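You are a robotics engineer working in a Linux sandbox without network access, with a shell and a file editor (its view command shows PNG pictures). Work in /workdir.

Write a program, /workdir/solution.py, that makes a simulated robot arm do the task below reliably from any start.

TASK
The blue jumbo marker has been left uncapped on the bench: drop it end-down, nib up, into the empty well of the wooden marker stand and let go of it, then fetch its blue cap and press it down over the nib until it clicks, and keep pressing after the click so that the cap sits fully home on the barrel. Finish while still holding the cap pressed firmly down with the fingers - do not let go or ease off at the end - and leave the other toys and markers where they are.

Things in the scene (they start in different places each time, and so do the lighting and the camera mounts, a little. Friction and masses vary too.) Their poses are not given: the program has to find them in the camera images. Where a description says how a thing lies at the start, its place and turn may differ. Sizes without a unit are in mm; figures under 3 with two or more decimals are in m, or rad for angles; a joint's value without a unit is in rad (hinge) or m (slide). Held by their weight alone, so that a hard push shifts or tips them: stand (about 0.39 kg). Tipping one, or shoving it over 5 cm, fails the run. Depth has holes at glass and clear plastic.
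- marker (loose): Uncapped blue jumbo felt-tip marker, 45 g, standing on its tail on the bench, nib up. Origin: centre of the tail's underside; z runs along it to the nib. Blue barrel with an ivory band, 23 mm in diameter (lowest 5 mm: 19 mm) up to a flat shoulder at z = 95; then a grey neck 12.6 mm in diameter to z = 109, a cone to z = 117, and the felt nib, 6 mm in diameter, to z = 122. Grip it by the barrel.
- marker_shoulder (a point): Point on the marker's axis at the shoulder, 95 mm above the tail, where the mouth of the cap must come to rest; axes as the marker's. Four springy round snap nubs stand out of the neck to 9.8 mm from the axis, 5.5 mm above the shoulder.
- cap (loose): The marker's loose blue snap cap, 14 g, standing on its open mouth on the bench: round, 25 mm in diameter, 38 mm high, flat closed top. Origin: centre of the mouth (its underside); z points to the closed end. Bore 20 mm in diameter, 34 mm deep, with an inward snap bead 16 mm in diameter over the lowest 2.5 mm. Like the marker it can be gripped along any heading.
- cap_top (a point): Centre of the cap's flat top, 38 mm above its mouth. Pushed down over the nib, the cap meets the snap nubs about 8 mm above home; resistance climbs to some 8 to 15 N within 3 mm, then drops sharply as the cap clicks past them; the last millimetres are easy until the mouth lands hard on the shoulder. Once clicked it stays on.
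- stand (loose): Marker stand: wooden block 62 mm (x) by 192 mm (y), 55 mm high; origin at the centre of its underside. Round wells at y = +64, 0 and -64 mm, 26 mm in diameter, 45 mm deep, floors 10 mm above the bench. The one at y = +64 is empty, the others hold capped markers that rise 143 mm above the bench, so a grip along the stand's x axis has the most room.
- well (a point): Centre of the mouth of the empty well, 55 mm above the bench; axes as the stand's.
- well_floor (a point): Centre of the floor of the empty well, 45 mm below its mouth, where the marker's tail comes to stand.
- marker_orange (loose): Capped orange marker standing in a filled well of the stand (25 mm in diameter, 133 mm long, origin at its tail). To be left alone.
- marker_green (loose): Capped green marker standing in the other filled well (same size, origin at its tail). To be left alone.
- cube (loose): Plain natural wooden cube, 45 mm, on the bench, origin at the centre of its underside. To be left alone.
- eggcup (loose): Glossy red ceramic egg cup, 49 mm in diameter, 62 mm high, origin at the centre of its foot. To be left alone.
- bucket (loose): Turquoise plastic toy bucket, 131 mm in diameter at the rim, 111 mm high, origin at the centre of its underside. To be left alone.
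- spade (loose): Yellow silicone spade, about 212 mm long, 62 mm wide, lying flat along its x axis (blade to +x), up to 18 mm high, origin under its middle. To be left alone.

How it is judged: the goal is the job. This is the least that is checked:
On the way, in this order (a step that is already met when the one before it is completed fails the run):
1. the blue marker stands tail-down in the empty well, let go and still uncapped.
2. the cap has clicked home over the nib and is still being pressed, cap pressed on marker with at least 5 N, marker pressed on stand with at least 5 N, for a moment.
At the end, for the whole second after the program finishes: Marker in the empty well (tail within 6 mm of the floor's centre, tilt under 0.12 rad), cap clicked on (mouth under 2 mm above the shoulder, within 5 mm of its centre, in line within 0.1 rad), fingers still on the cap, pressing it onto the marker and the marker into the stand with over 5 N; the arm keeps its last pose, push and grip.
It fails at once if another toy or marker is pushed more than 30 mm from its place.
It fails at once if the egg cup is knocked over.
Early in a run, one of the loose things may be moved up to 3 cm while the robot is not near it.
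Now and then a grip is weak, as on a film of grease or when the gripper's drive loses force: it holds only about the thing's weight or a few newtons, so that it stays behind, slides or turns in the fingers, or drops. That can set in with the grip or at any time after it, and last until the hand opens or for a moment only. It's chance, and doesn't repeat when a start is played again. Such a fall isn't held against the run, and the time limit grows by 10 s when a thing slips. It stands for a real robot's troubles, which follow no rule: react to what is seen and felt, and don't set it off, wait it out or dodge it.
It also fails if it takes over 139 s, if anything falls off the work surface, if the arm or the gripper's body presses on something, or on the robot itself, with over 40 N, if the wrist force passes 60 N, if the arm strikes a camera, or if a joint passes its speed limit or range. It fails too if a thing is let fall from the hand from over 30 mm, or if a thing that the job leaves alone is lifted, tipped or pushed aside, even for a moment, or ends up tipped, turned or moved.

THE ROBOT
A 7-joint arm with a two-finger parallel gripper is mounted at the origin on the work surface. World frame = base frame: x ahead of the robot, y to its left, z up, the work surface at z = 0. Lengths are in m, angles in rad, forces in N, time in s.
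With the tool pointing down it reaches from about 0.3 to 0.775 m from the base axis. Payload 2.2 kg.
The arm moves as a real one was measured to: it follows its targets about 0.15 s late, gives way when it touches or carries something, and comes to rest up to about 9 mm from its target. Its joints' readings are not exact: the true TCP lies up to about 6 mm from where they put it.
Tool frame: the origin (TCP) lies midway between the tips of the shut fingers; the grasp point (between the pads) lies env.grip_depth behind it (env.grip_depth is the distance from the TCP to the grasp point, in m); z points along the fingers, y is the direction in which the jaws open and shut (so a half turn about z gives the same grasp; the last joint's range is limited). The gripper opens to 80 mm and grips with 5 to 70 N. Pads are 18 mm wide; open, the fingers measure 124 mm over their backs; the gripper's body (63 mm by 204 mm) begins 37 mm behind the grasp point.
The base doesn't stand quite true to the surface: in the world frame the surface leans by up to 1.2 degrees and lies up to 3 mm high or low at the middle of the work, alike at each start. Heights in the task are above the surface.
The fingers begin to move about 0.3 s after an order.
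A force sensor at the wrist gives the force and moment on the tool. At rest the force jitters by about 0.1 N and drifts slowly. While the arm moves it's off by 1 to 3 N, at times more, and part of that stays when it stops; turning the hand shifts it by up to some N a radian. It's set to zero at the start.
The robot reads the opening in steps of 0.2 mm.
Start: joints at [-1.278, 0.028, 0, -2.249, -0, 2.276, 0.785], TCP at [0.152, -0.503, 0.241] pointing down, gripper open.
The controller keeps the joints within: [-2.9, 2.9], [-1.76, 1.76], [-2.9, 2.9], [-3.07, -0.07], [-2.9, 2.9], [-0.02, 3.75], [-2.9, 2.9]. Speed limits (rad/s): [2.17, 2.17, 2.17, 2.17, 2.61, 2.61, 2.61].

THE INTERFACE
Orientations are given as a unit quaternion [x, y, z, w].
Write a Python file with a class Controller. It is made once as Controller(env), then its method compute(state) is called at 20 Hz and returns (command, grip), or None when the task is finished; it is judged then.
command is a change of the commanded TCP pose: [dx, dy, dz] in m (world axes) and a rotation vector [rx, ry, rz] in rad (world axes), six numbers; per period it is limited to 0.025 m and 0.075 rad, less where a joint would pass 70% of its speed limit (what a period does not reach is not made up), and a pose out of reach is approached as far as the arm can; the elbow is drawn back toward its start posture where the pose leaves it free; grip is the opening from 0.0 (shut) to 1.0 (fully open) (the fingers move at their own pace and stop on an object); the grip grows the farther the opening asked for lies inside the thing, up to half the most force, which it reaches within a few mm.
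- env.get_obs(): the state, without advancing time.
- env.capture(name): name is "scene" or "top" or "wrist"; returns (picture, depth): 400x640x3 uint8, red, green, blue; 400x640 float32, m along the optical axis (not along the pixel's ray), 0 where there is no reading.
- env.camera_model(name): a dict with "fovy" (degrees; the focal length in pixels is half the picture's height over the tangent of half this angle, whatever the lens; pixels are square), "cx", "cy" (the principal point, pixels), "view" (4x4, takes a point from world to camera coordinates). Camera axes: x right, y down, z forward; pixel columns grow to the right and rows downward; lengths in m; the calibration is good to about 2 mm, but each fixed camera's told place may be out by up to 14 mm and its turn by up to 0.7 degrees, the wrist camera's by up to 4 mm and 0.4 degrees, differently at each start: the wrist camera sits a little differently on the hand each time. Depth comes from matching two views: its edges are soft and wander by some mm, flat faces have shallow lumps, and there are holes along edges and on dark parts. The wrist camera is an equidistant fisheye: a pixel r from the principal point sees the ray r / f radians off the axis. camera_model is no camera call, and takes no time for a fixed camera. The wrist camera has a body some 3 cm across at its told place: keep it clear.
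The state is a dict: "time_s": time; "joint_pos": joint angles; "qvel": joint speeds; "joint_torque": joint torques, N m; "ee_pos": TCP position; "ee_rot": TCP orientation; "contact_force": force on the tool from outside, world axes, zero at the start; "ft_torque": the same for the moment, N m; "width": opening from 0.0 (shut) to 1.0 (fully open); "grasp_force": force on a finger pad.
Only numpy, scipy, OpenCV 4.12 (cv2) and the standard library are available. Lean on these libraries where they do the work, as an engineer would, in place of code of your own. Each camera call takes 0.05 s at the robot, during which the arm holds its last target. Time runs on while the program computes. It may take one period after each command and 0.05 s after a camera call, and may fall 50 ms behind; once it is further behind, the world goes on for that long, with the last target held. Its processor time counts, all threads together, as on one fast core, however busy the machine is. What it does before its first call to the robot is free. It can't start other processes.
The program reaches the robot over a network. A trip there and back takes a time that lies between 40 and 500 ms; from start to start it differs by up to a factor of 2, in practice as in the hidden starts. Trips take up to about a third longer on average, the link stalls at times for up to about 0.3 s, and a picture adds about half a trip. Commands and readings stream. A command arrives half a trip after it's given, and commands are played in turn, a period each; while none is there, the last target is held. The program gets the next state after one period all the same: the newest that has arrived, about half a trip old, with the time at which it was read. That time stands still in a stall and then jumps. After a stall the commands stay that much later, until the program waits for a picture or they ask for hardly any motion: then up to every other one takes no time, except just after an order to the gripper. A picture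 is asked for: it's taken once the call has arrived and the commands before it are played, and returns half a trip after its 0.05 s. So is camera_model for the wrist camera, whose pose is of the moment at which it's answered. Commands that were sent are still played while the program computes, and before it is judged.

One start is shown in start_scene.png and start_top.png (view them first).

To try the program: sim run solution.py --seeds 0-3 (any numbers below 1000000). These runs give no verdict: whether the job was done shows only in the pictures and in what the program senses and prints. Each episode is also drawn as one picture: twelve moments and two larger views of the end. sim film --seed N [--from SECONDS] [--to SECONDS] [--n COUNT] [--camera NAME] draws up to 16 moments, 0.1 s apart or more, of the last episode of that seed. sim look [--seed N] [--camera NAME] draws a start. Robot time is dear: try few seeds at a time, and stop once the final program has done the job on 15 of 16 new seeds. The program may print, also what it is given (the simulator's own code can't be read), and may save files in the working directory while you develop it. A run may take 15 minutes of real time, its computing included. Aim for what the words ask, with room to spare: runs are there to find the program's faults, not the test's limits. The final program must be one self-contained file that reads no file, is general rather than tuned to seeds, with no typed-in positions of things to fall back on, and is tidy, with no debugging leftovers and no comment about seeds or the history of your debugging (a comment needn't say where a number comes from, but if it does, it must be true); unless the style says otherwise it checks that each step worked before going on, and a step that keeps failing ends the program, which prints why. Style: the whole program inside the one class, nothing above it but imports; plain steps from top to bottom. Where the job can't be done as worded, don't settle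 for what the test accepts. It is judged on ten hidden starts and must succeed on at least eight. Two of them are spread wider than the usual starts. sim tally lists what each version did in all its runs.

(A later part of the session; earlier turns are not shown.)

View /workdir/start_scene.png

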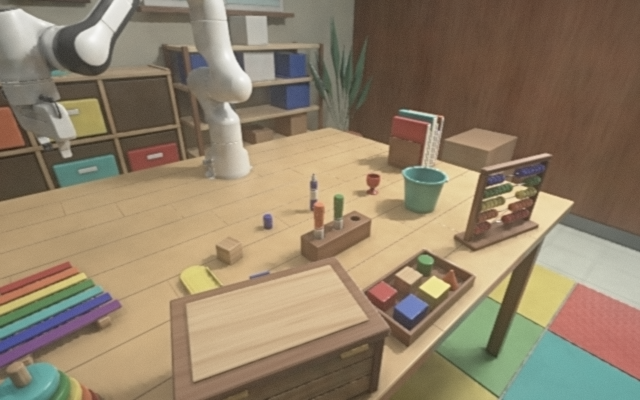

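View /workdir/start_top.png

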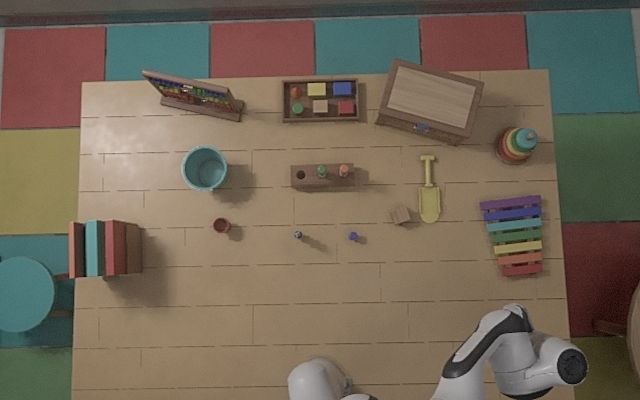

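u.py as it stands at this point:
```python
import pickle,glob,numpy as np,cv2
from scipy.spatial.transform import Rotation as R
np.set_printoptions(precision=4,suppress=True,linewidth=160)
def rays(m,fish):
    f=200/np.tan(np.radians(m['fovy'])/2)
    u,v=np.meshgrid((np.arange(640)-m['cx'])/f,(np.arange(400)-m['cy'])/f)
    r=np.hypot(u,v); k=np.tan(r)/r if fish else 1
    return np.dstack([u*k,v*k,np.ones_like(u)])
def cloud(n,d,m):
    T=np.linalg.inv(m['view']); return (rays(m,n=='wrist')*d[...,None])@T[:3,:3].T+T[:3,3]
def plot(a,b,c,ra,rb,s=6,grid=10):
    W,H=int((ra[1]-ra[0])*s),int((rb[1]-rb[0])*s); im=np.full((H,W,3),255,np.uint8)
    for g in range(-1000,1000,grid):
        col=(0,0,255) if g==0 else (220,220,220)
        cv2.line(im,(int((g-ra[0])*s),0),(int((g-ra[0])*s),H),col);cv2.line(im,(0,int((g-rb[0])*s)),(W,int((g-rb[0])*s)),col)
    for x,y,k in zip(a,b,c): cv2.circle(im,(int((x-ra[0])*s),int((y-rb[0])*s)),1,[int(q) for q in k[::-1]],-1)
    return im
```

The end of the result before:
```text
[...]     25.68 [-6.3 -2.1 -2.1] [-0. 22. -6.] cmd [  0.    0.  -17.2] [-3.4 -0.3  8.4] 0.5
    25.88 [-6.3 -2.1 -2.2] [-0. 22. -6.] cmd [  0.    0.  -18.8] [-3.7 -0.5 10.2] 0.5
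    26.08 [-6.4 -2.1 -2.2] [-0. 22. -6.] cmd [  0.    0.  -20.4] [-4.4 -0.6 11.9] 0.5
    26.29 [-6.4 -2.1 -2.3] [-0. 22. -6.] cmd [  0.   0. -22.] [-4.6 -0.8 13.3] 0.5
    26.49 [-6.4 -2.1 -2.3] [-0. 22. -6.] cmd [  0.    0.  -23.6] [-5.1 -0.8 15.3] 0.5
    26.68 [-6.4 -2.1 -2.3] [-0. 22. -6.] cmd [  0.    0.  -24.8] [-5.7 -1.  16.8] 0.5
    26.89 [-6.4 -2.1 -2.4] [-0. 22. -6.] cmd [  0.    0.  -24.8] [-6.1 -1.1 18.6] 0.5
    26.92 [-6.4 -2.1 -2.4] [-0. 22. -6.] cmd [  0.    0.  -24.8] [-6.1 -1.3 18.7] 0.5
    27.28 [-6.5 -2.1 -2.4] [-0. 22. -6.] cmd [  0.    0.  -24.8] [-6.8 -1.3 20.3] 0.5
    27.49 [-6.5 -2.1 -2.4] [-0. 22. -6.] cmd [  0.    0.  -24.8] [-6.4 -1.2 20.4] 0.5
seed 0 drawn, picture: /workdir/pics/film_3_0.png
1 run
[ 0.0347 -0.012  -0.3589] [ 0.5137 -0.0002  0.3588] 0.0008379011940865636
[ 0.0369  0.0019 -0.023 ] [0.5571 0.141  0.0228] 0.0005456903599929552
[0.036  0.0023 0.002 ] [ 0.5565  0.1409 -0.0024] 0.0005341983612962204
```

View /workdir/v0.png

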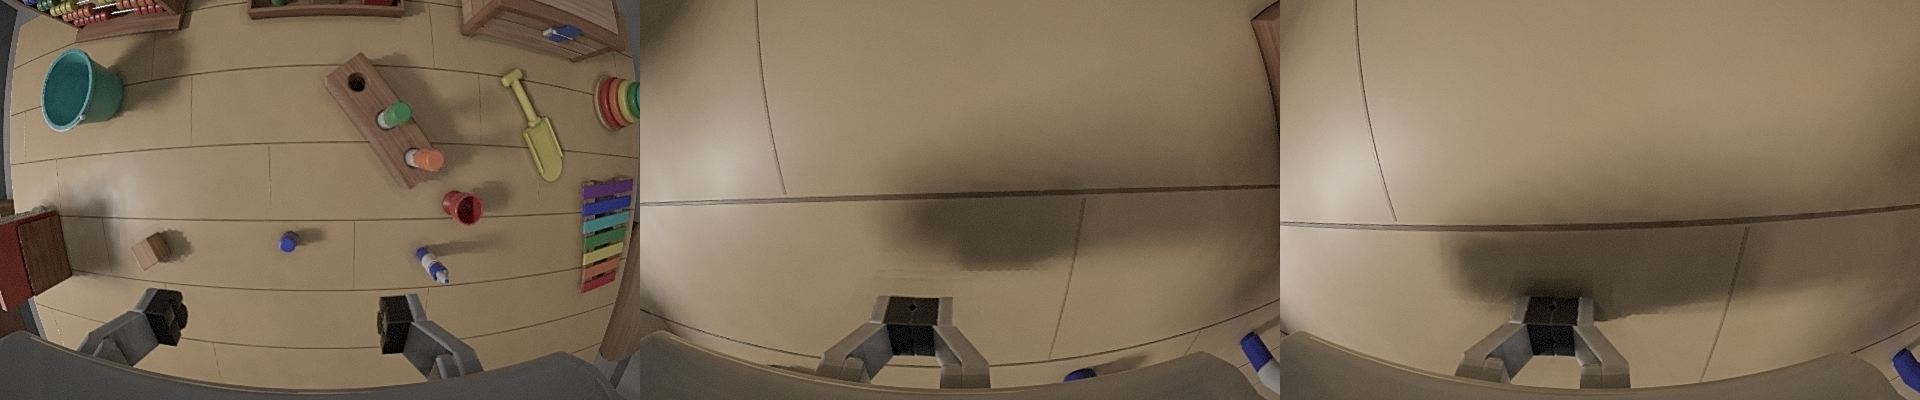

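```bash
cd /workdir; cat > probe3.py <<'E'
import numpy as np, pickle, time, os, cv2
from scipy.spatial.transform import Rotation as R
np.set_printoptions(suppress=True,linewidth=200)
exec(open('/workdir/probe2.py').read().replace('class Controller','class B'))
exec(open('/workdir/u.py').read())
class Controller(B):
    def pts(s):
        s.cap('wrist'); n,im,d,m,o=s.rec[-1]
        P=cloud(n,d,m)+R.from_quat(o['ee_rot']).apply([.002,-.0017,.002]); ok=(d>0)&(abs(P[...,2])<.02)&(P[...,0]>.3)&(P[...,0]<.75)&(abs(P[...,1])<.4)
        Q=P[ok][::30];w=np.ones(len(Q),bool);A=np.c_[Q[:,0],Q[:,1],np.ones(len(Q))]
        for _ in range(8):
            c=np.linalg.lstsq(A[w],Q[w,2],rcond=None)[0];r=Q[:,2]-A@c;w=abs(r)<2.5*r[w].std()
        s.L=R.from_rotvec([c[1],-c[0],0]);s.o=np.array([0,0,c[2]])
        return ((P-s.o)@s.L.as_matrix())[d>0]
    def gb(s,p,yaw,v=.2,n=50):
        p=s.L.apply(p)+s.o;r=s.L*R.from_euler('z',yaw)*R.from_euler('x',np.pi)
        yield from s.go(p+s.tr,R.from_rotvec(s.rr)*r,v,w=14)
        for i in range(n+10):
            e=p-s.st['ee_pos'];er=(r*R.from_quat(s.st['ee_rot']).inv()).as_rotvec()*[1,1,0]
            if i<n: s.tr+=.05*e;s.rr+=.04*er
            yield s.to(p+s.tr,R.from_rotvec(s.rr)*r)
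        s.pr(p,r)
    def run(s):
        s.p=np.array(s.st['ee_pos']); s.r=R.from_quat(s.st['ee_rot']);s.tr=np.zeros(3);s.rr=np.zeros(3)
        dn=R.from_euler('x',np.pi)
        yield from s.go([0.52,0,0.36],R.from_euler('y',-.3)*dn); Q=s.pts()
        n,im,d,m,o=s.rec[-1];P=(cloud(n,d,m)-s.o)@s.L.as_matrix()
        cam=(np.linalg.inv(m['view'])[:3,3]-s.o)@s.L.as_matrix()
        mk=P[270,440]; w=P[82,356]; w=cam+(w-cam)*(.055-cam[2])/(w[2]-cam[2]); g=P[112,401]; yaw=np.arctan2(*(w-g)[1::-1]); print(mk,w,yaw)
        s.gr=.6
        for h in (.19,.135):
            yield from s.gb([*mk[:2],h],0,n=30); Q=s.pts()
            k=Q[(np.hypot(*(Q[:,:2]-mk[:2]).T)<.02)&(Q[:,2]>.117)&(Q[:,2]<.125)]; mk=np.median(k,0);print(mk)
        yield from s.gb([*mk[:2],.082],0,.05); s.pts()
        s.gr=0
        for i in range(30):
            yield s.to(s.p,s.r)
            if i%3==0: print(s.st['width']*80,s.st['grasp_force'],s.st['contact_force'])
        yield from s.gb([*mk[:2],.10],0,.05,n=0); s.pts()
        yield from s.gb([*mk[:2],.27],0,n=0)
        yield from s.gb([*w[:2],.27],yaw,n=0); s.pts()
        for h in (.195,.17,.147):
            yield from s.gb([*w[:2],h],yaw,.05,n=20); s.pts()
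        pickle.dump(s.rec,open('/workdir/d/r.pkl','wb'))
E
sim run probe3.py --seeds 0; python3 -c "
from u import *
rec=pickle.load(open('d/r.pkl','rb'))
T=[]
for n,im,d,m,o in rec[1:]:
    P=cloud(n,d,m); g=cv2.applyColorMap(np.clip(P[...,2]/.15*255+20,0,255).astype(np.uint8),cv2.COLORMAP_TURBO);g[d==0]=0
    T.append(cv2.resize(np.hstack([im[100:,200:350,::-1],g[100:,200:350]]),None,fx=1.7,fy=1.7))
cv2.imwrite('v0.png',np.vstack([np.hstack(T[:4]),np.hstack(T[4:])]))
"
```

View /workdir/v0.png

```text
seed 0: stopped at 29.26 s: the program stopped with an error, or used up its computing time (29.26 s, 0.06 s of it while the program computed)
  peaks (forces smoothed over 0.04 s; joint_speed as a share of its limit): {'wrist_N': 1.55, 'joint_speed': 0.24}
  printed:
    /workdir/probe3.py:29: RuntimeWarning: invalid value encountered in divide
      mk=P[270,440]; w=P[82,356]; w=cam+(w-cam)*(.055-cam[2])/(w[2]-cam[2]); g=P[112,401]; yaw=np.arctan2(*(w-g)[1::-1]); print(mk,w,yaw)
    Traceback (most recent call last):
      File "<string>", line 9, in compute
      File "/workdir/probe3.py", line 41, in run
        yield from s.gb([*w[:2],.27],yaw,n=0); s.pts()
        ^^^^^^^^^^^^^^^^^^^^^^^^^^^^^^^^^^^^^
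      File "/workdir/probe3.py", line 16, in gb
        p=s.L.apply(p)+s.o;r=s.L*R.from_euler('z',yaw)*R.from_euler('x',np.pi)
                             ~~~^~~~~~~~~~~~~~~~~~~~~~
      File "scipy/spatial/transform/_rotation.pyx", line 2692, in scipy.spatial.transform._rotation.Rotation.__mul__
      File "scipy/spatial/transform/_rotation.pyx", line 870, in scipy.spatial.transform._rotation.Rotation.__init__
    ValueError: Found zero norm quaternions in `quat`.
    4.15 [-6.2 -0.3 -1. ] [ 6. 16.  8.] cmd [0. 0. 0.] [-0.9  0.3 -0.1] 80.0
    [ 0.4314 -0.1785  0.0979] [nan nan nan] nan
    8.11 [-2.   4.1  0.6] [ 18.  13. -20.] cmd [0. 0. 0.] [-0.2 -0.1 -0.1] 47.9
    10.1 [ 0.3 -0.6  0.5] [  2.   1. -14.] cmd [ 2.4 -3.8 -1.5] [-0.7 -0.4  0.3] 47.9
    [ 0.4302 -0.1639  0.1196]
    12.43 [-3.2  1.4 -2. ] [17. 15.  5.] cmd [0. 0. 0.] [-0.8  0.2  0.1] 47.9
    14.43 [ 1.7 -0.8 -2.1] [-1. -0.  5.] cmd [ 2.4 -0.5  3.1] [-0.7 -0.4 -0.5] 47.9
    [ 0.4308 -0.1621  0.1195]
    17.93 [-5.3  0.4  2.2] [11. 14.  5.] cmd [0. 0. 0.] [-0.7  0.3  0.1] 47.9
    20.93 [ 0.4  0.  -0.6] [-4.  2.  8.] cmd [ 5.8 -0.2 -2.9] [-0.4  0.3  0. ] 47.9
    47.92248447204969 0.0 [-0.2296  0.1373  0.0984]
    47.92248447204969 0.0 [-0.4618  0.1324  0.2642]
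    47.92248447204969 0.0 [-0.4317  0.3152  0.2253]
    47.92248447204969 0.0 [-0.4893  0.1473 -0.1258]
    47.92248447204969 0.0 [-0.2906  0.234   0.2129]
    41.12496894409938 0.0 [-0.3278  0.0945 -0.0981]
    26.68024844720497 0.0 [-0.172   0.3582  0.3211]
    21.921987577639754 34.99354016035795 [-0.6802  0.0448 -0.0335]
    21.921987577639754 34.99321413226426 [-0.4362  0.334  -0.0878]
    21.921987577639754 34.99324173666537 [-0.4275  0.3366 -0.2179]
    24.87 [ 3.5 -2.8 -5.2] [-8. -6.  7.] cmd [0. 0. 0.] [-1.   0.1 -0.6] 21.9
    25.38 [ 9.2 -3.  -8.1] [-14. -21.   7.] cmd [ 5.8 -0.2 -2.9] [-0.9  0.1 -0.4] 21.9
    28.57 [ 3.3 -1.8 -3.8] [ -6. -12.   7.] cmd [0. 0. 0.] [-0.3 -0.5 -0.1] 21.9
    29.07 [ 8.4 -1.7 -6.8] [-12. -26.   7.] cmd [ 5.8 -0.2 -2.9] [-0.4 -0.1 -0.4] 21.9
seed 0 drawn, picture: /workdir/pics/film_4_0.png
1 run
Traceback (most recent call last):
  File "<string>", line 3, in <module>
    rec=pickle.load(open('d/r.pkl','rb'))
                    ~~~~^^^^^^^^^^^^^^^^
FileNotFoundError: [Errno 2] No such file or directory: 'd/r.pkl'
```

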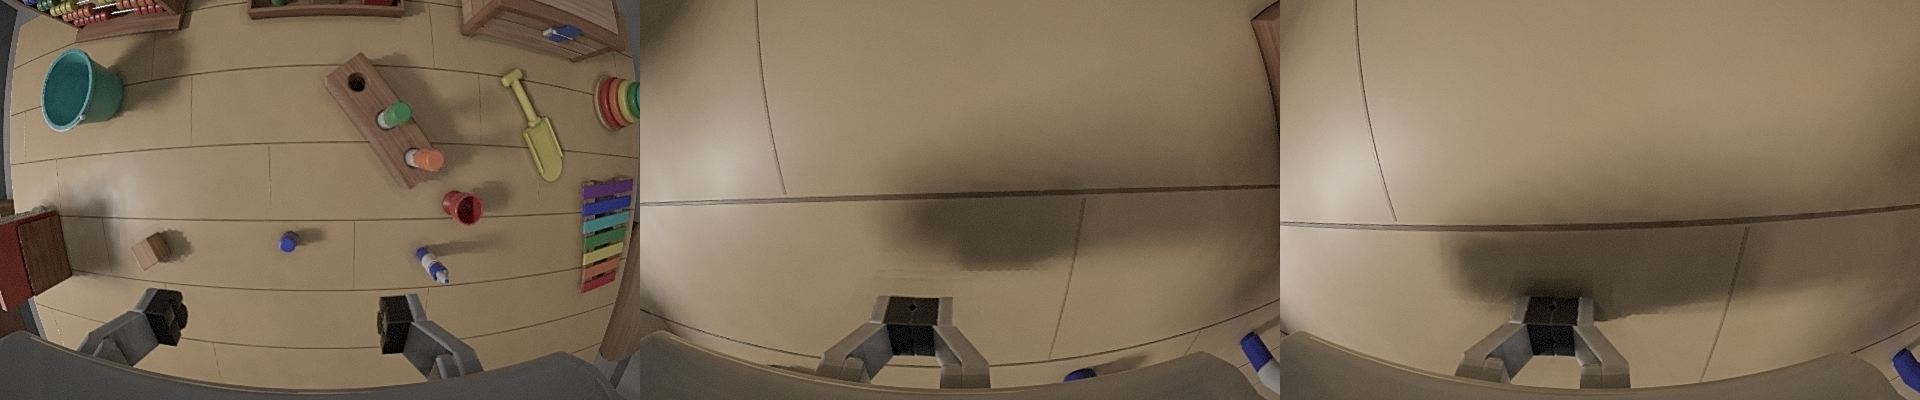

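```bash
cd /workdir; python3 - <<'E'
s=open('probe3.py').read()
s=s.replace("P=(cloud(n,d,m)-s.o)","P=(cloud(n,np.where(d>0,d,.4),m)-s.o)")
s=s.replace("    def pts(s):","    log=[]\n    def compute(s,st):\n        s.st=st;c=next(s.g,None);s.log.append((st,s.p,s.r.as_quat()));return c\n    def pts(s):")
s+="        pickle.dump(s.log,open('/workdir/d/log.pkl','wb'))\n"
open('probe3.py','w').write(s)
E
sim run probe3.py --seeds 0 | tail -14; python3 -c "
from u import *
rec=pickle.load(open('d/r.pkl','rb'))
T=[]
for n,im,d,m,o in rec[1:]:
    P=cloud(n,d,m); g=cv2.applyColorMap(np.clip(P[...,2]/.15*255+20,0,255).astype(np.uint8),cv2.COLORMAP_TURBO);g[d==0]=0
    T.append(cv2.resize(np.hstack([im[100:,200:350,::-1],g[100:,200:350]]),None,fx=1.7,fy=1.7))
cv2.imwrite('v0.png',np.vstack([np.hstack(T[:4]),np.hstack(T[4:])]))
"
```

View /workdir/v0.png

```text
    24.87 [ 3.5 -2.8 -5.2] [-8. -6.  7.] cmd [0. 0. 0.] [-1.   0.1 -0.6] 21.9
    25.38 [ 9.2 -3.  -8.1] [-14. -21.   7.] cmd [ 5.8 -0.2 -2.9] [-0.9  0.1 -0.4] 21.9
    28.57 [ 3.3 -1.8 -3.8] [ -6. -12.   7.] cmd [0. 0. 0.] [-0.3 -0.5 -0.1] 21.9
    29.07 [ 8.4 -1.7 -6.8] [-12. -26.   7.] cmd [ 5.8 -0.2 -2.9] [-0.4 -0.1 -0.4] 21.9
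    31.97 [-2.5  1.5 -1.3] [ 15. -21. -24.] cmd [ 0. -0.  0.] [-0.5 -0.2 -0.6] 21.9
    32.46 [ 4.2  0.9 -3.8] [  6. -33. -18.] cmd [ 5.8 -0.2 -2.9] [-0.7 -0.1 -0.2] 21.9
    36.88 [-3.6 -0.4  1. ] [  1.  20. -12.] cmd [0. 0. 0.] [-0.7 -0.  -0.3] 21.9
    38.38 [ 2.4 -0.9 -2. ] [ -9.   3. -11.] cmd [ 3.6  0.6 -1. ] [-0.4 -0.8 -0.4] 21.9
    41.07 [-3.6 -1.2  0.6] [ -8.  20. -10.] cmd [0. 0. 0.] [-0.7 -0.2 -0.1] 21.9
    42.58 [ 0.2  0.  -0.3] [ -3.   1. -10.] cmd [ 3.6  1.2 -0.6] [-0.6 -0.3 -0.3] 21.9
    45.16 [-3.7 -1.   0.6] [ -7.  21. -10.] cmd [0. 0. 0.] [-0.4 -0.5 -0.6] 21.9
    46.66 [-0.1  0.1  0. ] [ -1.   0. -10.] cmd [ 3.7  1.  -0.6] [-0.4 -0.6 -0.5] 21.9
seed 0 drawn, picture: /workdir/pics/film_5_0.png
1 run
```

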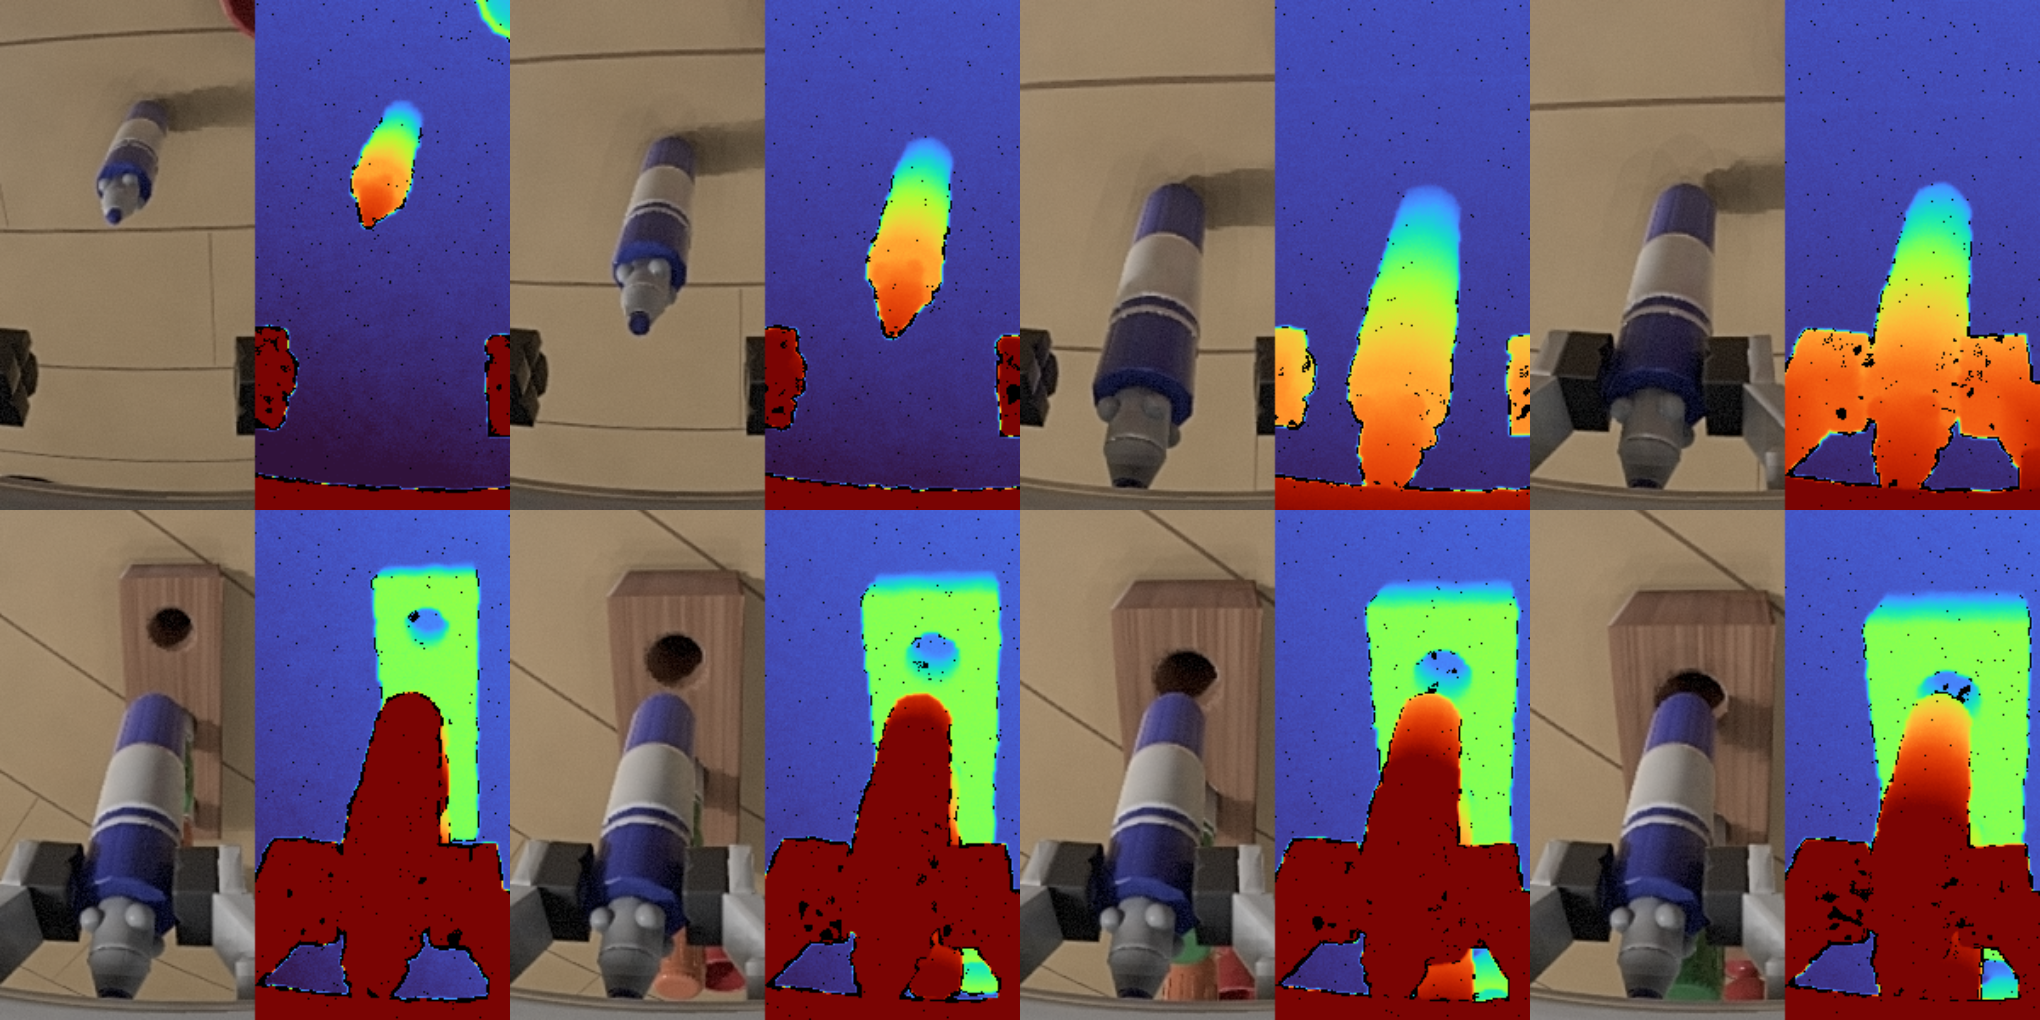

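```bash
cd /workdir; cat > a.py <<'E'
from u import *
from scipy.optimize import least_squares as ls
rec=pickle.load(open('d/r.pkl','rb'));T=[];T2=[]
for i,(n,im,d,m,o) in enumerate(rec):
    if i==0: continue
    off=R.from_quat(o['ee_rot']).apply([.002,-.0017,.002])
    P=cloud(n,d,m)+off; ok=(d>0)&(abs(P[...,2])<.02)&(P[...,0]>.3)&(P[...,0]<.75)&(abs(P[...,1])<.4)
    Q=P[ok][::30];w=np.ones(len(Q),bool);A=np.c_[Q[:,0],Q[:,1],np.ones(len(Q))]
    for _ in range(8):
        c=np.linalg.lstsq(A[w],Q[w,2],rcond=None)[0];r=Q[:,2]-A@c;w=abs(r)<2.5*r[w].std()
    L=R.from_rotvec([c[1],-c[0],0]).as_matrix();O=np.array([0,0,c[2]]);P=(P-O)@L*1e3;tcp=(o['ee_pos']-O)@L*1e3
    cam=(np.linalg.inv(m['view'])[:3,3]+off-O)@L*1e3
    rng=cv2.dilate(d,None)-cv2.erode(np.where(d>0,d,9).astype(np.float32),None)
    g=(d>0)&(rng<.002+.03*d)
    rho=np.hypot(P[...,0]-tcp[0],P[...,1]-tcp[1])
    if i<=3:
        k=g&(rho<19)&(P[...,2]>10)&(P[...,2]<90);Q=P[k]
        a=ls(lambda x:np.hypot(*(Q[:,:2]-x[:2]-x[2:4]*(Q[:,2:]-50)).T)-11.5,[*tcp[:2],0,0],loss='soft_l1',f_scale=.5)
        b=ls(lambda x:np.hypot(*(Q[:,:2]-x[:2]).T)-x[2],[*tcp[:2],11],loss='soft_l1',f_scale=.5)
        print(i,c,tcp,a.x,b.x,a.fun.std())
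        k=g&(rho<19)&(P[...,2]<126);Q=P[k];T.append(plot(np.hypot(*(Q[:,:2]-a.x[:2]).T),Q[:,2],im[k],(0,25),(-5,130),7))
        if i==3:
            for z in range(28,80,1): print(z,np.median(im[k][abs(Q[:,2]-z)<.5],0),end=';')
            print()
    if i>=5:
        k=g&(rho<19)&(P[...,2]>15)&(P[...,2]<51);Q=P[k]
        a=ls(lambda x:np.hypot(*(Q[:,:2]-x[:2]).T)-13,tcp[:2],loss='cauchy',f_scale=.5)
        print(i,c,tcp,a.x,len(Q))
        X=cam+(P-cam)*((55-cam[2])/(P[...,2]-cam[2]+1e-9))[...,None];kk=(d>0)&(np.abs(X[...,:2]-a.x).max(-1)<40)
        p=plot(*(X[kk][:,:2]-a.x).T,im[kk],(-40,40),(-40,40));p=cv2.erode(p,None);cv2.circle(p,(240,240),78,(0,255,0))
        for q in Q: cv2.circle(p,tuple(((q[:2]-a.x+40)*6).astype(int).tolist()),0,(0,255,255))
        k=g&(abs(P[...,2]-55)<2.5)&(rho<60);p2=plot(*(P[k][:,:2]-a.x).T,im[k],(-40,40),(-40,40));cv2.circle(p2,(240,240),78,(0,255,0))
        T2.append(np.vstack([p,p2]))
    if i>=4:
        Pt=(cloud(n,d,m)+off-o['ee_pos'])@R.from_quat(o['ee_rot']).as_matrix()*1e3
        Q=Pt[g&(np.hypot(Pt[...,0],Pt[...,1])<18)&(Pt[...,2]>3)&(Pt[...,2]<74)]
        print('  held',ls(lambda x:np.hypot(*(Q[:,:2]-x[:2]-x[2:4]*(Q[:,2:]-82)).T)-11.5,[0,0,0,0],loss='soft_l1',f_scale=.5).x)
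cv2.imwrite('v0.png',np.hstack(T));cv2.imwrite('v1.png',np.hstack(T2))
E
python3 a.py; cat > b.py <<'E'
from u import *
from scipy.optimize import least_squares as ls
DH=[(0,.333,0),(0,0,-1),(0,.316,1),(.0825,0,1),(-.0825,.384,-1),(0,0,1),(.088,0,1)]
def fk(q):
    r=np.eye(3);p=np.zeros(3);O=[];Z=[]
    for (a,d,al),t in zip(DH,q):
        p=p+a*r[:,0];r=r@R.from_euler('XZ',[al*np.pi/2,t]).as_matrix();p=p+d*r[:,2];O.append(p);Z.append(r[:,2])
    p=p+.2192*r[:,2];r=r@R.from_euler('z',-np.pi/4).as_matrix();Z=np.array(Z)
    return p,r,np.vstack([np.cross(Z,p-O).T,Z.T])
import sys
log=pickle.load(open('d/log.pkl','rb'))
for st,p,r in log[::200]:
    a,b,J=fk(st['joint_pos']);print(a-st['ee_pos'],(R.from_matrix(b)*R.from_quat(st['ee_rot']).inv()).as_rotvec())
for i in range(len(log)-1):
    st,p,r=log[i]
    if i>12 and np.linalg.norm(p-log[i-9][1])<1e-6 and np.linalg.norm(p-log[i+1][1])>1e-6:
        a,b,J=fk(st['joint_pos']);e=np.r_[p-st['ee_pos'],(R.from_quat(r)*R.from_quat(st['ee_rot']).inv()).as_rotvec()]
        print(round(st['time_s'],1),np.round(st['joint_pos'],2),np.round(np.linalg.pinv(J)@e*1e3,1),np.round((st['joint_pos']-log[i-14][0]['joint_pos'])*1e3))
E
python3 b.py
```

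View /workdir/v0.png

View /workdir/v1.png

```text
1 [ 0.0308 -0.0119 -0.0184] [ 431.0007 -179.1185  191.2002] [ 448.0996 -173.8225   -0.0255   -0.035 ] [ 361506.7148 -219711.9547  422575.1522] 1.3236105129755735
2 [ 0.032  -0.0096 -0.0185] [ 432.0607 -164.4218  133.1747] [ 428.7895 -161.6557   -0.0013    0.0052] [ 429.351  -161.7761   10.9651] 0.42641255997013316
3 [ 0.0325 -0.0079 -0.0186] [ 431.3022 -161.899    81.4963] [ 428.2012 -160.7959   -0.0001   -0.0035] [ 428.4195 -160.8778   11.3021] 0.44687334890981295
28 [56. 49. 65.];29 [55. 49. 66.];30 [58.  50.5 68. ];31 [56. 49. 66.];32 [56. 49. 67.];33 [56. 49. 66.];34 [57. 50. 65.];35 [55. 48. 67.];36 [55. 48. 58.];37 [53. 44. 55.];38 [83. 71. 74.];39 [112.  97.  92.];40 [135.  120.5 115. ];41 [138.  121.  109.5];42 [123. 106.  93.];43 [115.5  97.5  83. ];44 [118. 100.  85.];45 [119. 103.  88.];46 [115.  98.  85.];47 [116.  99.  86.];48 [116. 100.  86.];49 [116.   99.5  86. ];50 [117. 101.  87.];51 [116. 100.  86.];52 [117.  101.5  88. ];53 [116.  99.  86.];54 [118. 103.  88.];55 [116.5 100.   87. ];56 [116.5 100.5  86. ];57 [115.   99.5  86. ];58 [115.   99.5  86. ];59 [117. 102.  86.];60 [115. 100.  85.];61 [114.  98.  84.];62 [116. 102.  87.];63 [116.  102.   87.5];64 [115.   98.5  84.5];65 [116. 100.  86.];66 [112.   96.   82.5];67 [112.5  95.5  83. ];68 [116. 102.  89.];69 [129.  116.5 108. ];70 [109.5  96.   91. ];71 [46.5 39.  49.5];72 [45. 37. 47.];73 [52. 42. 52.];74 [99. 88. 87.];75 [114.  101.5  99.5];76 [97.  85.5 87.5];77 [51. 43. 53.];78 [48. 41. 57.];79 [48. 41. 60.];
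  held [-3.155  -1.9441 -0.0034 -0.022 ]
5 [ 0.0316 -0.014  -0.0212] [683.4077 -63.8642 268.6512] [678.7075 -66.8873] 161
  held [-3.1955 -1.9387 -0.0043 -0.0216]
6 [ 0.0317 -0.0111 -0.0212] [681.6952 -62.7717 192.8626] [677.6069 -65.3964] 394
  held [-3.0613 -1.9938 -0.0027 -0.0216]
7 [ 0.0319 -0.0108 -0.0212] [679.5559 -62.2946 169.6485] [677.2105 -64.9166] 405
  held [-3.0623 -2.2561 -0.0015 -0.027 ]
8 [ 0.0315 -0.0105 -0.0209] [679.2307 -62.2854 147.0228] [677.2712 -64.4791] 137
  held [-3.0028 -2.2082 -0.0015 -0.0255]
[-0.  0.  0.] [ 0. -0.  0.]
[-0. -0.  0.] [-0.  0.  0.]
[-0. -0.  0.] [-0.  0.  0.]
[ 0. -0.  0.] [-0.  0.  0.]
4.1 [-0.3  -0.29  0.29 -2.36  0.13  2.36  0.68] [ -4.1  10.7   7.7   6.8 -11.3  21.2  16.6] [ 80.  34. -57.  30. -41.   2.   1.]
8.1 [-0.32 -0.07 -0.07 -2.54  0.01  2.48  0.41] [ -2.6   3.4  -1.4  -3.6 -17.2  25.7 -10.6] [-44.  74. -30.  -5. -23.  34. -61.]
10.1 [-0.35 -0.07 -0.05 -2.54  0.    2.5   0.4 ] [ -2.1   6.    0.2  -5.7 -20.5  31.4   0.4] [-10.   4.  10.  -0.  -6.  10.   0.]
12.4 [-0.35  0.07 -0.02 -2.57 -0.    2.67  0.41] [  3.4  -2.3  -2.7  -2.3 -21.9  21.1  24.8] [ -0. 137.  26. -33.  -1. 165.   9.]
14.4 [-0.35  0.07 -0.01 -2.57 -0.    2.67  0.42] [  4.  -17.1  -1.8 -10.6 -19.9  12.2  25. ] [-0. -1.  2.  1. -0. -0.  2.]
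17.9 [-0.35  0.19 -0.01 -2.57 -0.    2.8   0.42] [  9.2  14.   -5.6   5.7 -12.9  25.6  20.6] [ 0. 42.  1.  1. -0. 43.  1.]
23.4 [-0.35  0.22 -0.01 -2.56 -0.    2.81  0.42] [ 0.2 14.3  3.3  5.8  7.5 25.9  4. ] [-0.  0.  0.  0.  0.  0. -0.]
25.3 [-0.35  0.2  -0.01 -2.55 -0.    2.81  0.42] [ -1.7 -22.3   4.5  -9.9  10.9 -20.4   0. ] [ 0. -4. -0. -0.  0.  0.  0.]
29.0 [-0.35 -0.22 -0.01 -2.49 -0.    2.34  0.42] [ -0.1 -10.    0.9   4.1   1.9 -25.2   6.8] [  0. -30.  -0.  13.  -0. -48.  -0.]
32.4 [-0.17  0.4   0.09 -1.67 -0.04  2.13  0.07] [  4.6  14.   -2.1  28.4 -16.2 -31.3  -8.2] [ 13.  46.  -4.  72.  -3. -35. -34.]
36.8 [-0.11  0.5   0.03 -1.7  -0.04  2.23  0.06] [ -1.2   1.6   2.2  -5.5  -1.4  27.  -10. ] [ 7. 15. -7. -5. -0. 21.  0.]
38.3 [-0.1   0.5   0.02 -1.7  -0.04  2.23  0.06] [ -5.4  -8.9   6.1 -17.3   7.6  29.5 -14.9] [ 1. -0. -1. -1.  0.  2. -1.]
41.0 [-0.1   0.53  0.02 -1.72 -0.04  2.28  0.06] [ -5.7   1.3   6.5  -5.1   7.8  26.5 -14.7] [ 0. 26. -2. -8.  3. 35. -3.]
42.5 [-0.1   0.53  0.02 -1.72 -0.03  2.28  0.05] [ -6.4   0.3   7.   -5.8   9.   26.2 -15.7] [ 0. -0.  0.  0.  5.  0. -3.]
45.1 [-0.1   0.57  0.02 -1.73 -0.03  2.32  0.05] [ -6.    2.    6.8  -4.    7.3  26.2 -14.6] [ 0. 32. -1. -3.  0. 36. -0.]
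```

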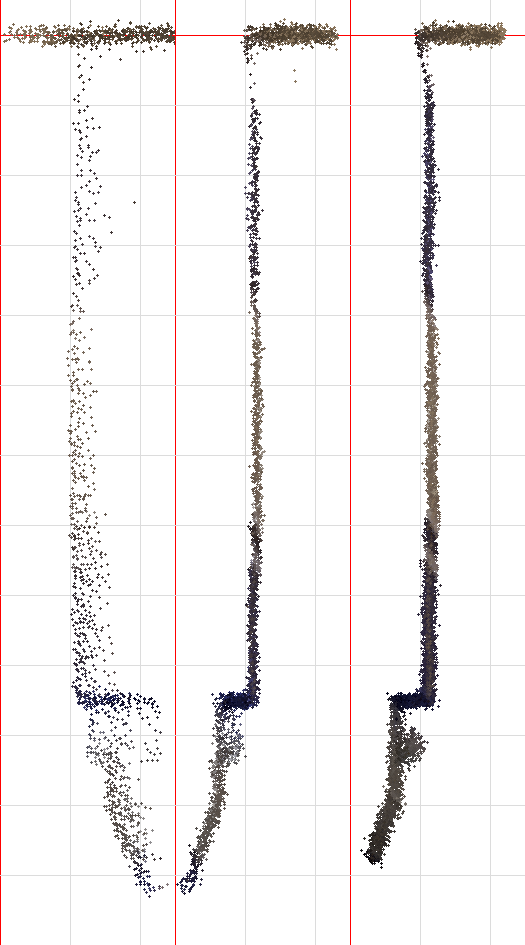

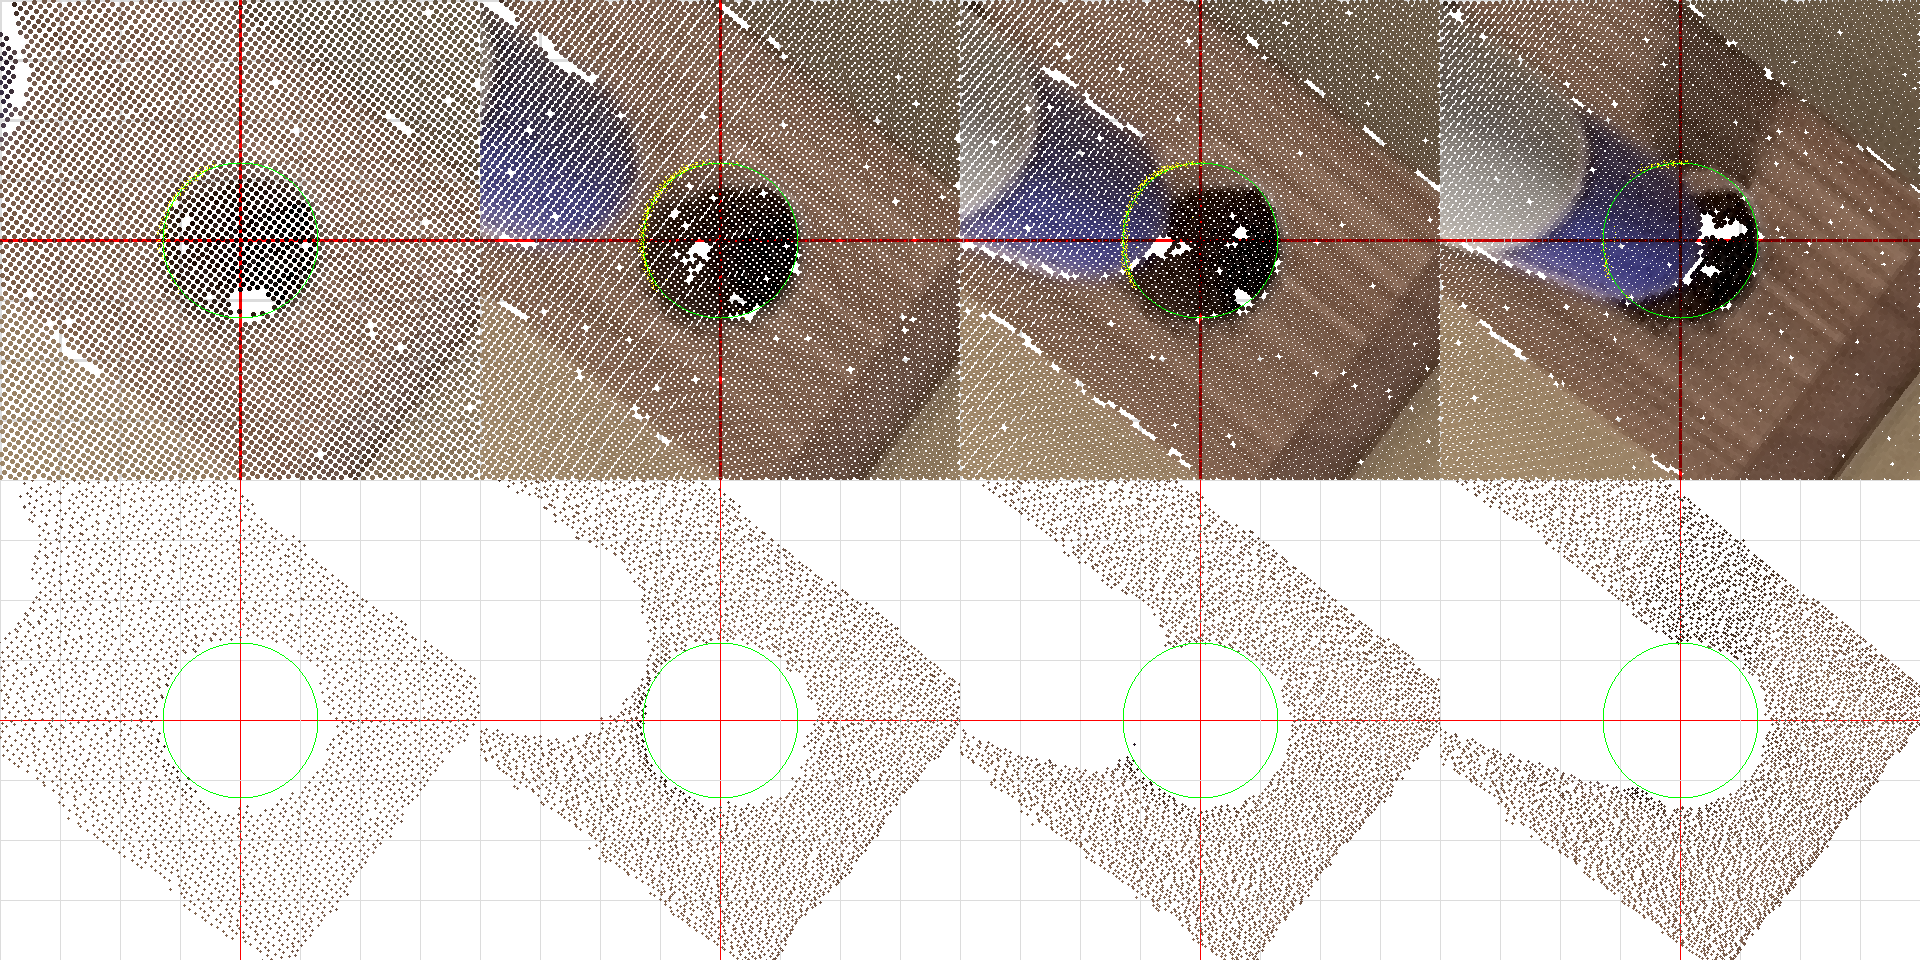

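```bash
cd /workdir; cat > c.py <<'E'
exec(open('b.py').read().split('import sys')[0])
log=pickle.load(open('d/log.pkl','rb'))
best=None
for lag in (8,9):
  S=[]
  for i in range(20,len(log)-2):
    st=log[i][0];_,p,r=log[i-lag]
    dt=log[i+1][0]['time_s']-log[i-1][0]['time_s']
    if not .08<dt<.12 or abs(st['time_s']-log[i-lag-4][0]['time_s']-(lag+4)*.05)>.03: continue
    v=(log[i+1][0]['joint_pos']-log[i-1][0]['joint_pos'])/dt
    if abs(v).max()>.15: continue
    a,b,J=fk(st['joint_pos']);e=np.r_[p-st['ee_pos'],(R.from_quat(r)*R.from_quat(st['ee_rot']).inv()).as_rotvec()]
    Jf=J.copy();Jf[:3]+=np.cross(J[3:].T,-.1122*b[:,2]).T
    S.append((np.linalg.pinv(J)@e,v,Jf,J))
  dq,v,Jf,J=map(np.array,zip(*S))
  for nm,JJ in(('fl',Jf),('tcp',J)):
   for kx in (400,750):
    K=np.diag([40,30,50,25,35,25,10.])+np.einsum('nki,k,nkj->nij',JJ,[kx]*3+[15]*3,JJ)
    tau=np.einsum('nij,nj->ni',K,dq);print(lag,nm,kx)
    D=np.diag([4,6,5,5,3,2,1.])+np.einsum('nki,k,nkj->nij',JJ,[37]*3+[2]*3,JJ)
    tau-=np.einsum('nij,nj->ni',D,v)
    print('   ',' | '.join('%.2f(%.2f) %.2f(%.2f)'%(np.median(tau[v[:,j]>.004,j]),tau[v[:,j]>.004,j].std(),np.median(tau[v[:,j]<-.004,j]),tau[v[:,j]<-.004,j].std()) for j in range(7)))
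    print('    press',(J[-1]@np.linalg.solve(K[-1],J[-1].T))[:,2]*1e3)
E
python3 c.py
```

```text
8 fl 400
    0.31(0.75) 0.05(0.16) | 0.56(0.60) -1.42(3.91) | 0.04(0.90) 0.46(0.42) | 0.69(0.56) -0.50(1.16) | 0.32(0.01) -1.00(0.34) | 1.06(0.10) -0.86(0.48) | 0.32(0.03) -0.30(0.05)
    press [ 0.5349 -0.0537  2.052  -0.258  -2.3311  0.0094]
8 fl 750
    0.48(1.30) -0.14(0.51) | 1.14(1.27) -2.40(6.37) | -0.08(1.61) 0.58(0.91) | 0.93(1.03) -1.66(2.41) | 0.32(0.01) -1.00(0.34) | 1.00(0.06) -0.69(0.04) | 0.32(0.03) -0.30(0.05)
    press [ 0.2657 -0.028   1.1916 -0.1523 -1.2965  0.0071]
8 tcp 400
    0.28(0.81) -0.22(0.16) | 0.22(0.61) -1.30(3.88) | -0.22(0.97) 0.44(0.47) | 1.27(0.59) -0.03(1.08) | 0.38(0.01) -1.06(0.36) | 1.33(0.11) -0.89(0.53) | 0.32(0.03) -0.30(0.05)
    press [ 0.3468 -0.0314  1.9815 -0.1981 -1.7556  0.0033]
8 tcp 750
    0.41(1.43) -0.66(0.53) | 0.62(1.33) -2.40(6.28) | -0.56(1.74) 0.53(1.01) | 2.01(1.07) -0.83(2.26) | 0.44(0.01) -1.12(0.42) | 1.52(0.12) -0.85(0.18) | 0.32(0.03) -0.30(0.05)
    press [ 0.1401 -0.0126  1.1599 -0.1062 -0.8923  0.0012]
9 fl 400
    0.30(0.53) 0.05(0.08) | 0.31(0.42) -1.42(3.16) | 0.03(0.59) 0.46(0.28) | 0.68(0.36) -0.09(0.85) | 0.31(0.01) -0.99(0.33) | 1.04(0.09) -0.86(0.39) | 0.32(0.03) -0.30(0.05)
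    press [ 0.5349 -0.0537  2.052  -0.258  -2.3311  0.0094]
9 fl 750
    0.47(0.88) -0.11(0.37) | 0.90(0.83) -2.40(5.17) | -0.09(1.14) 0.59(0.61) | 0.93(0.71) -1.02(1.86) | 0.31(0.01) -0.99(0.33) | 1.01(0.04) -0.69(0.04) | 0.32(0.03) -0.30(0.05)
    press [ 0.2657 -0.028   1.1916 -0.1523 -1.2965  0.0071]
9 tcp 400
    0.27(0.59) -0.21(0.08) | 0.11(0.42) -1.27(3.13) | -0.22(0.67) 0.45(0.32) | 1.26(0.41) 0.35(0.74) | 0.37(0.01) -1.05(0.36) | 1.31(0.09) -0.89(0.44) | 0.32(0.03) -0.30(0.05)
    press [ 0.3468 -0.0314  1.9815 -0.1981 -1.7556  0.0033]
9 tcp 750
    0.39(1.00) -0.61(0.39) | 0.33(0.88) -2.40(5.08) | -0.56(1.28) 0.54(0.72) | 2.00(0.73) -0.18(1.64) | 0.43(0.01) -1.10(0.40) | 1.53(0.10) -0.85(0.19) | 0.32(0.03) -0.30(0.05)
    press [ 0.1401 -0.0126  1.1599 -0.1062 -0.8923  0.0012]
```

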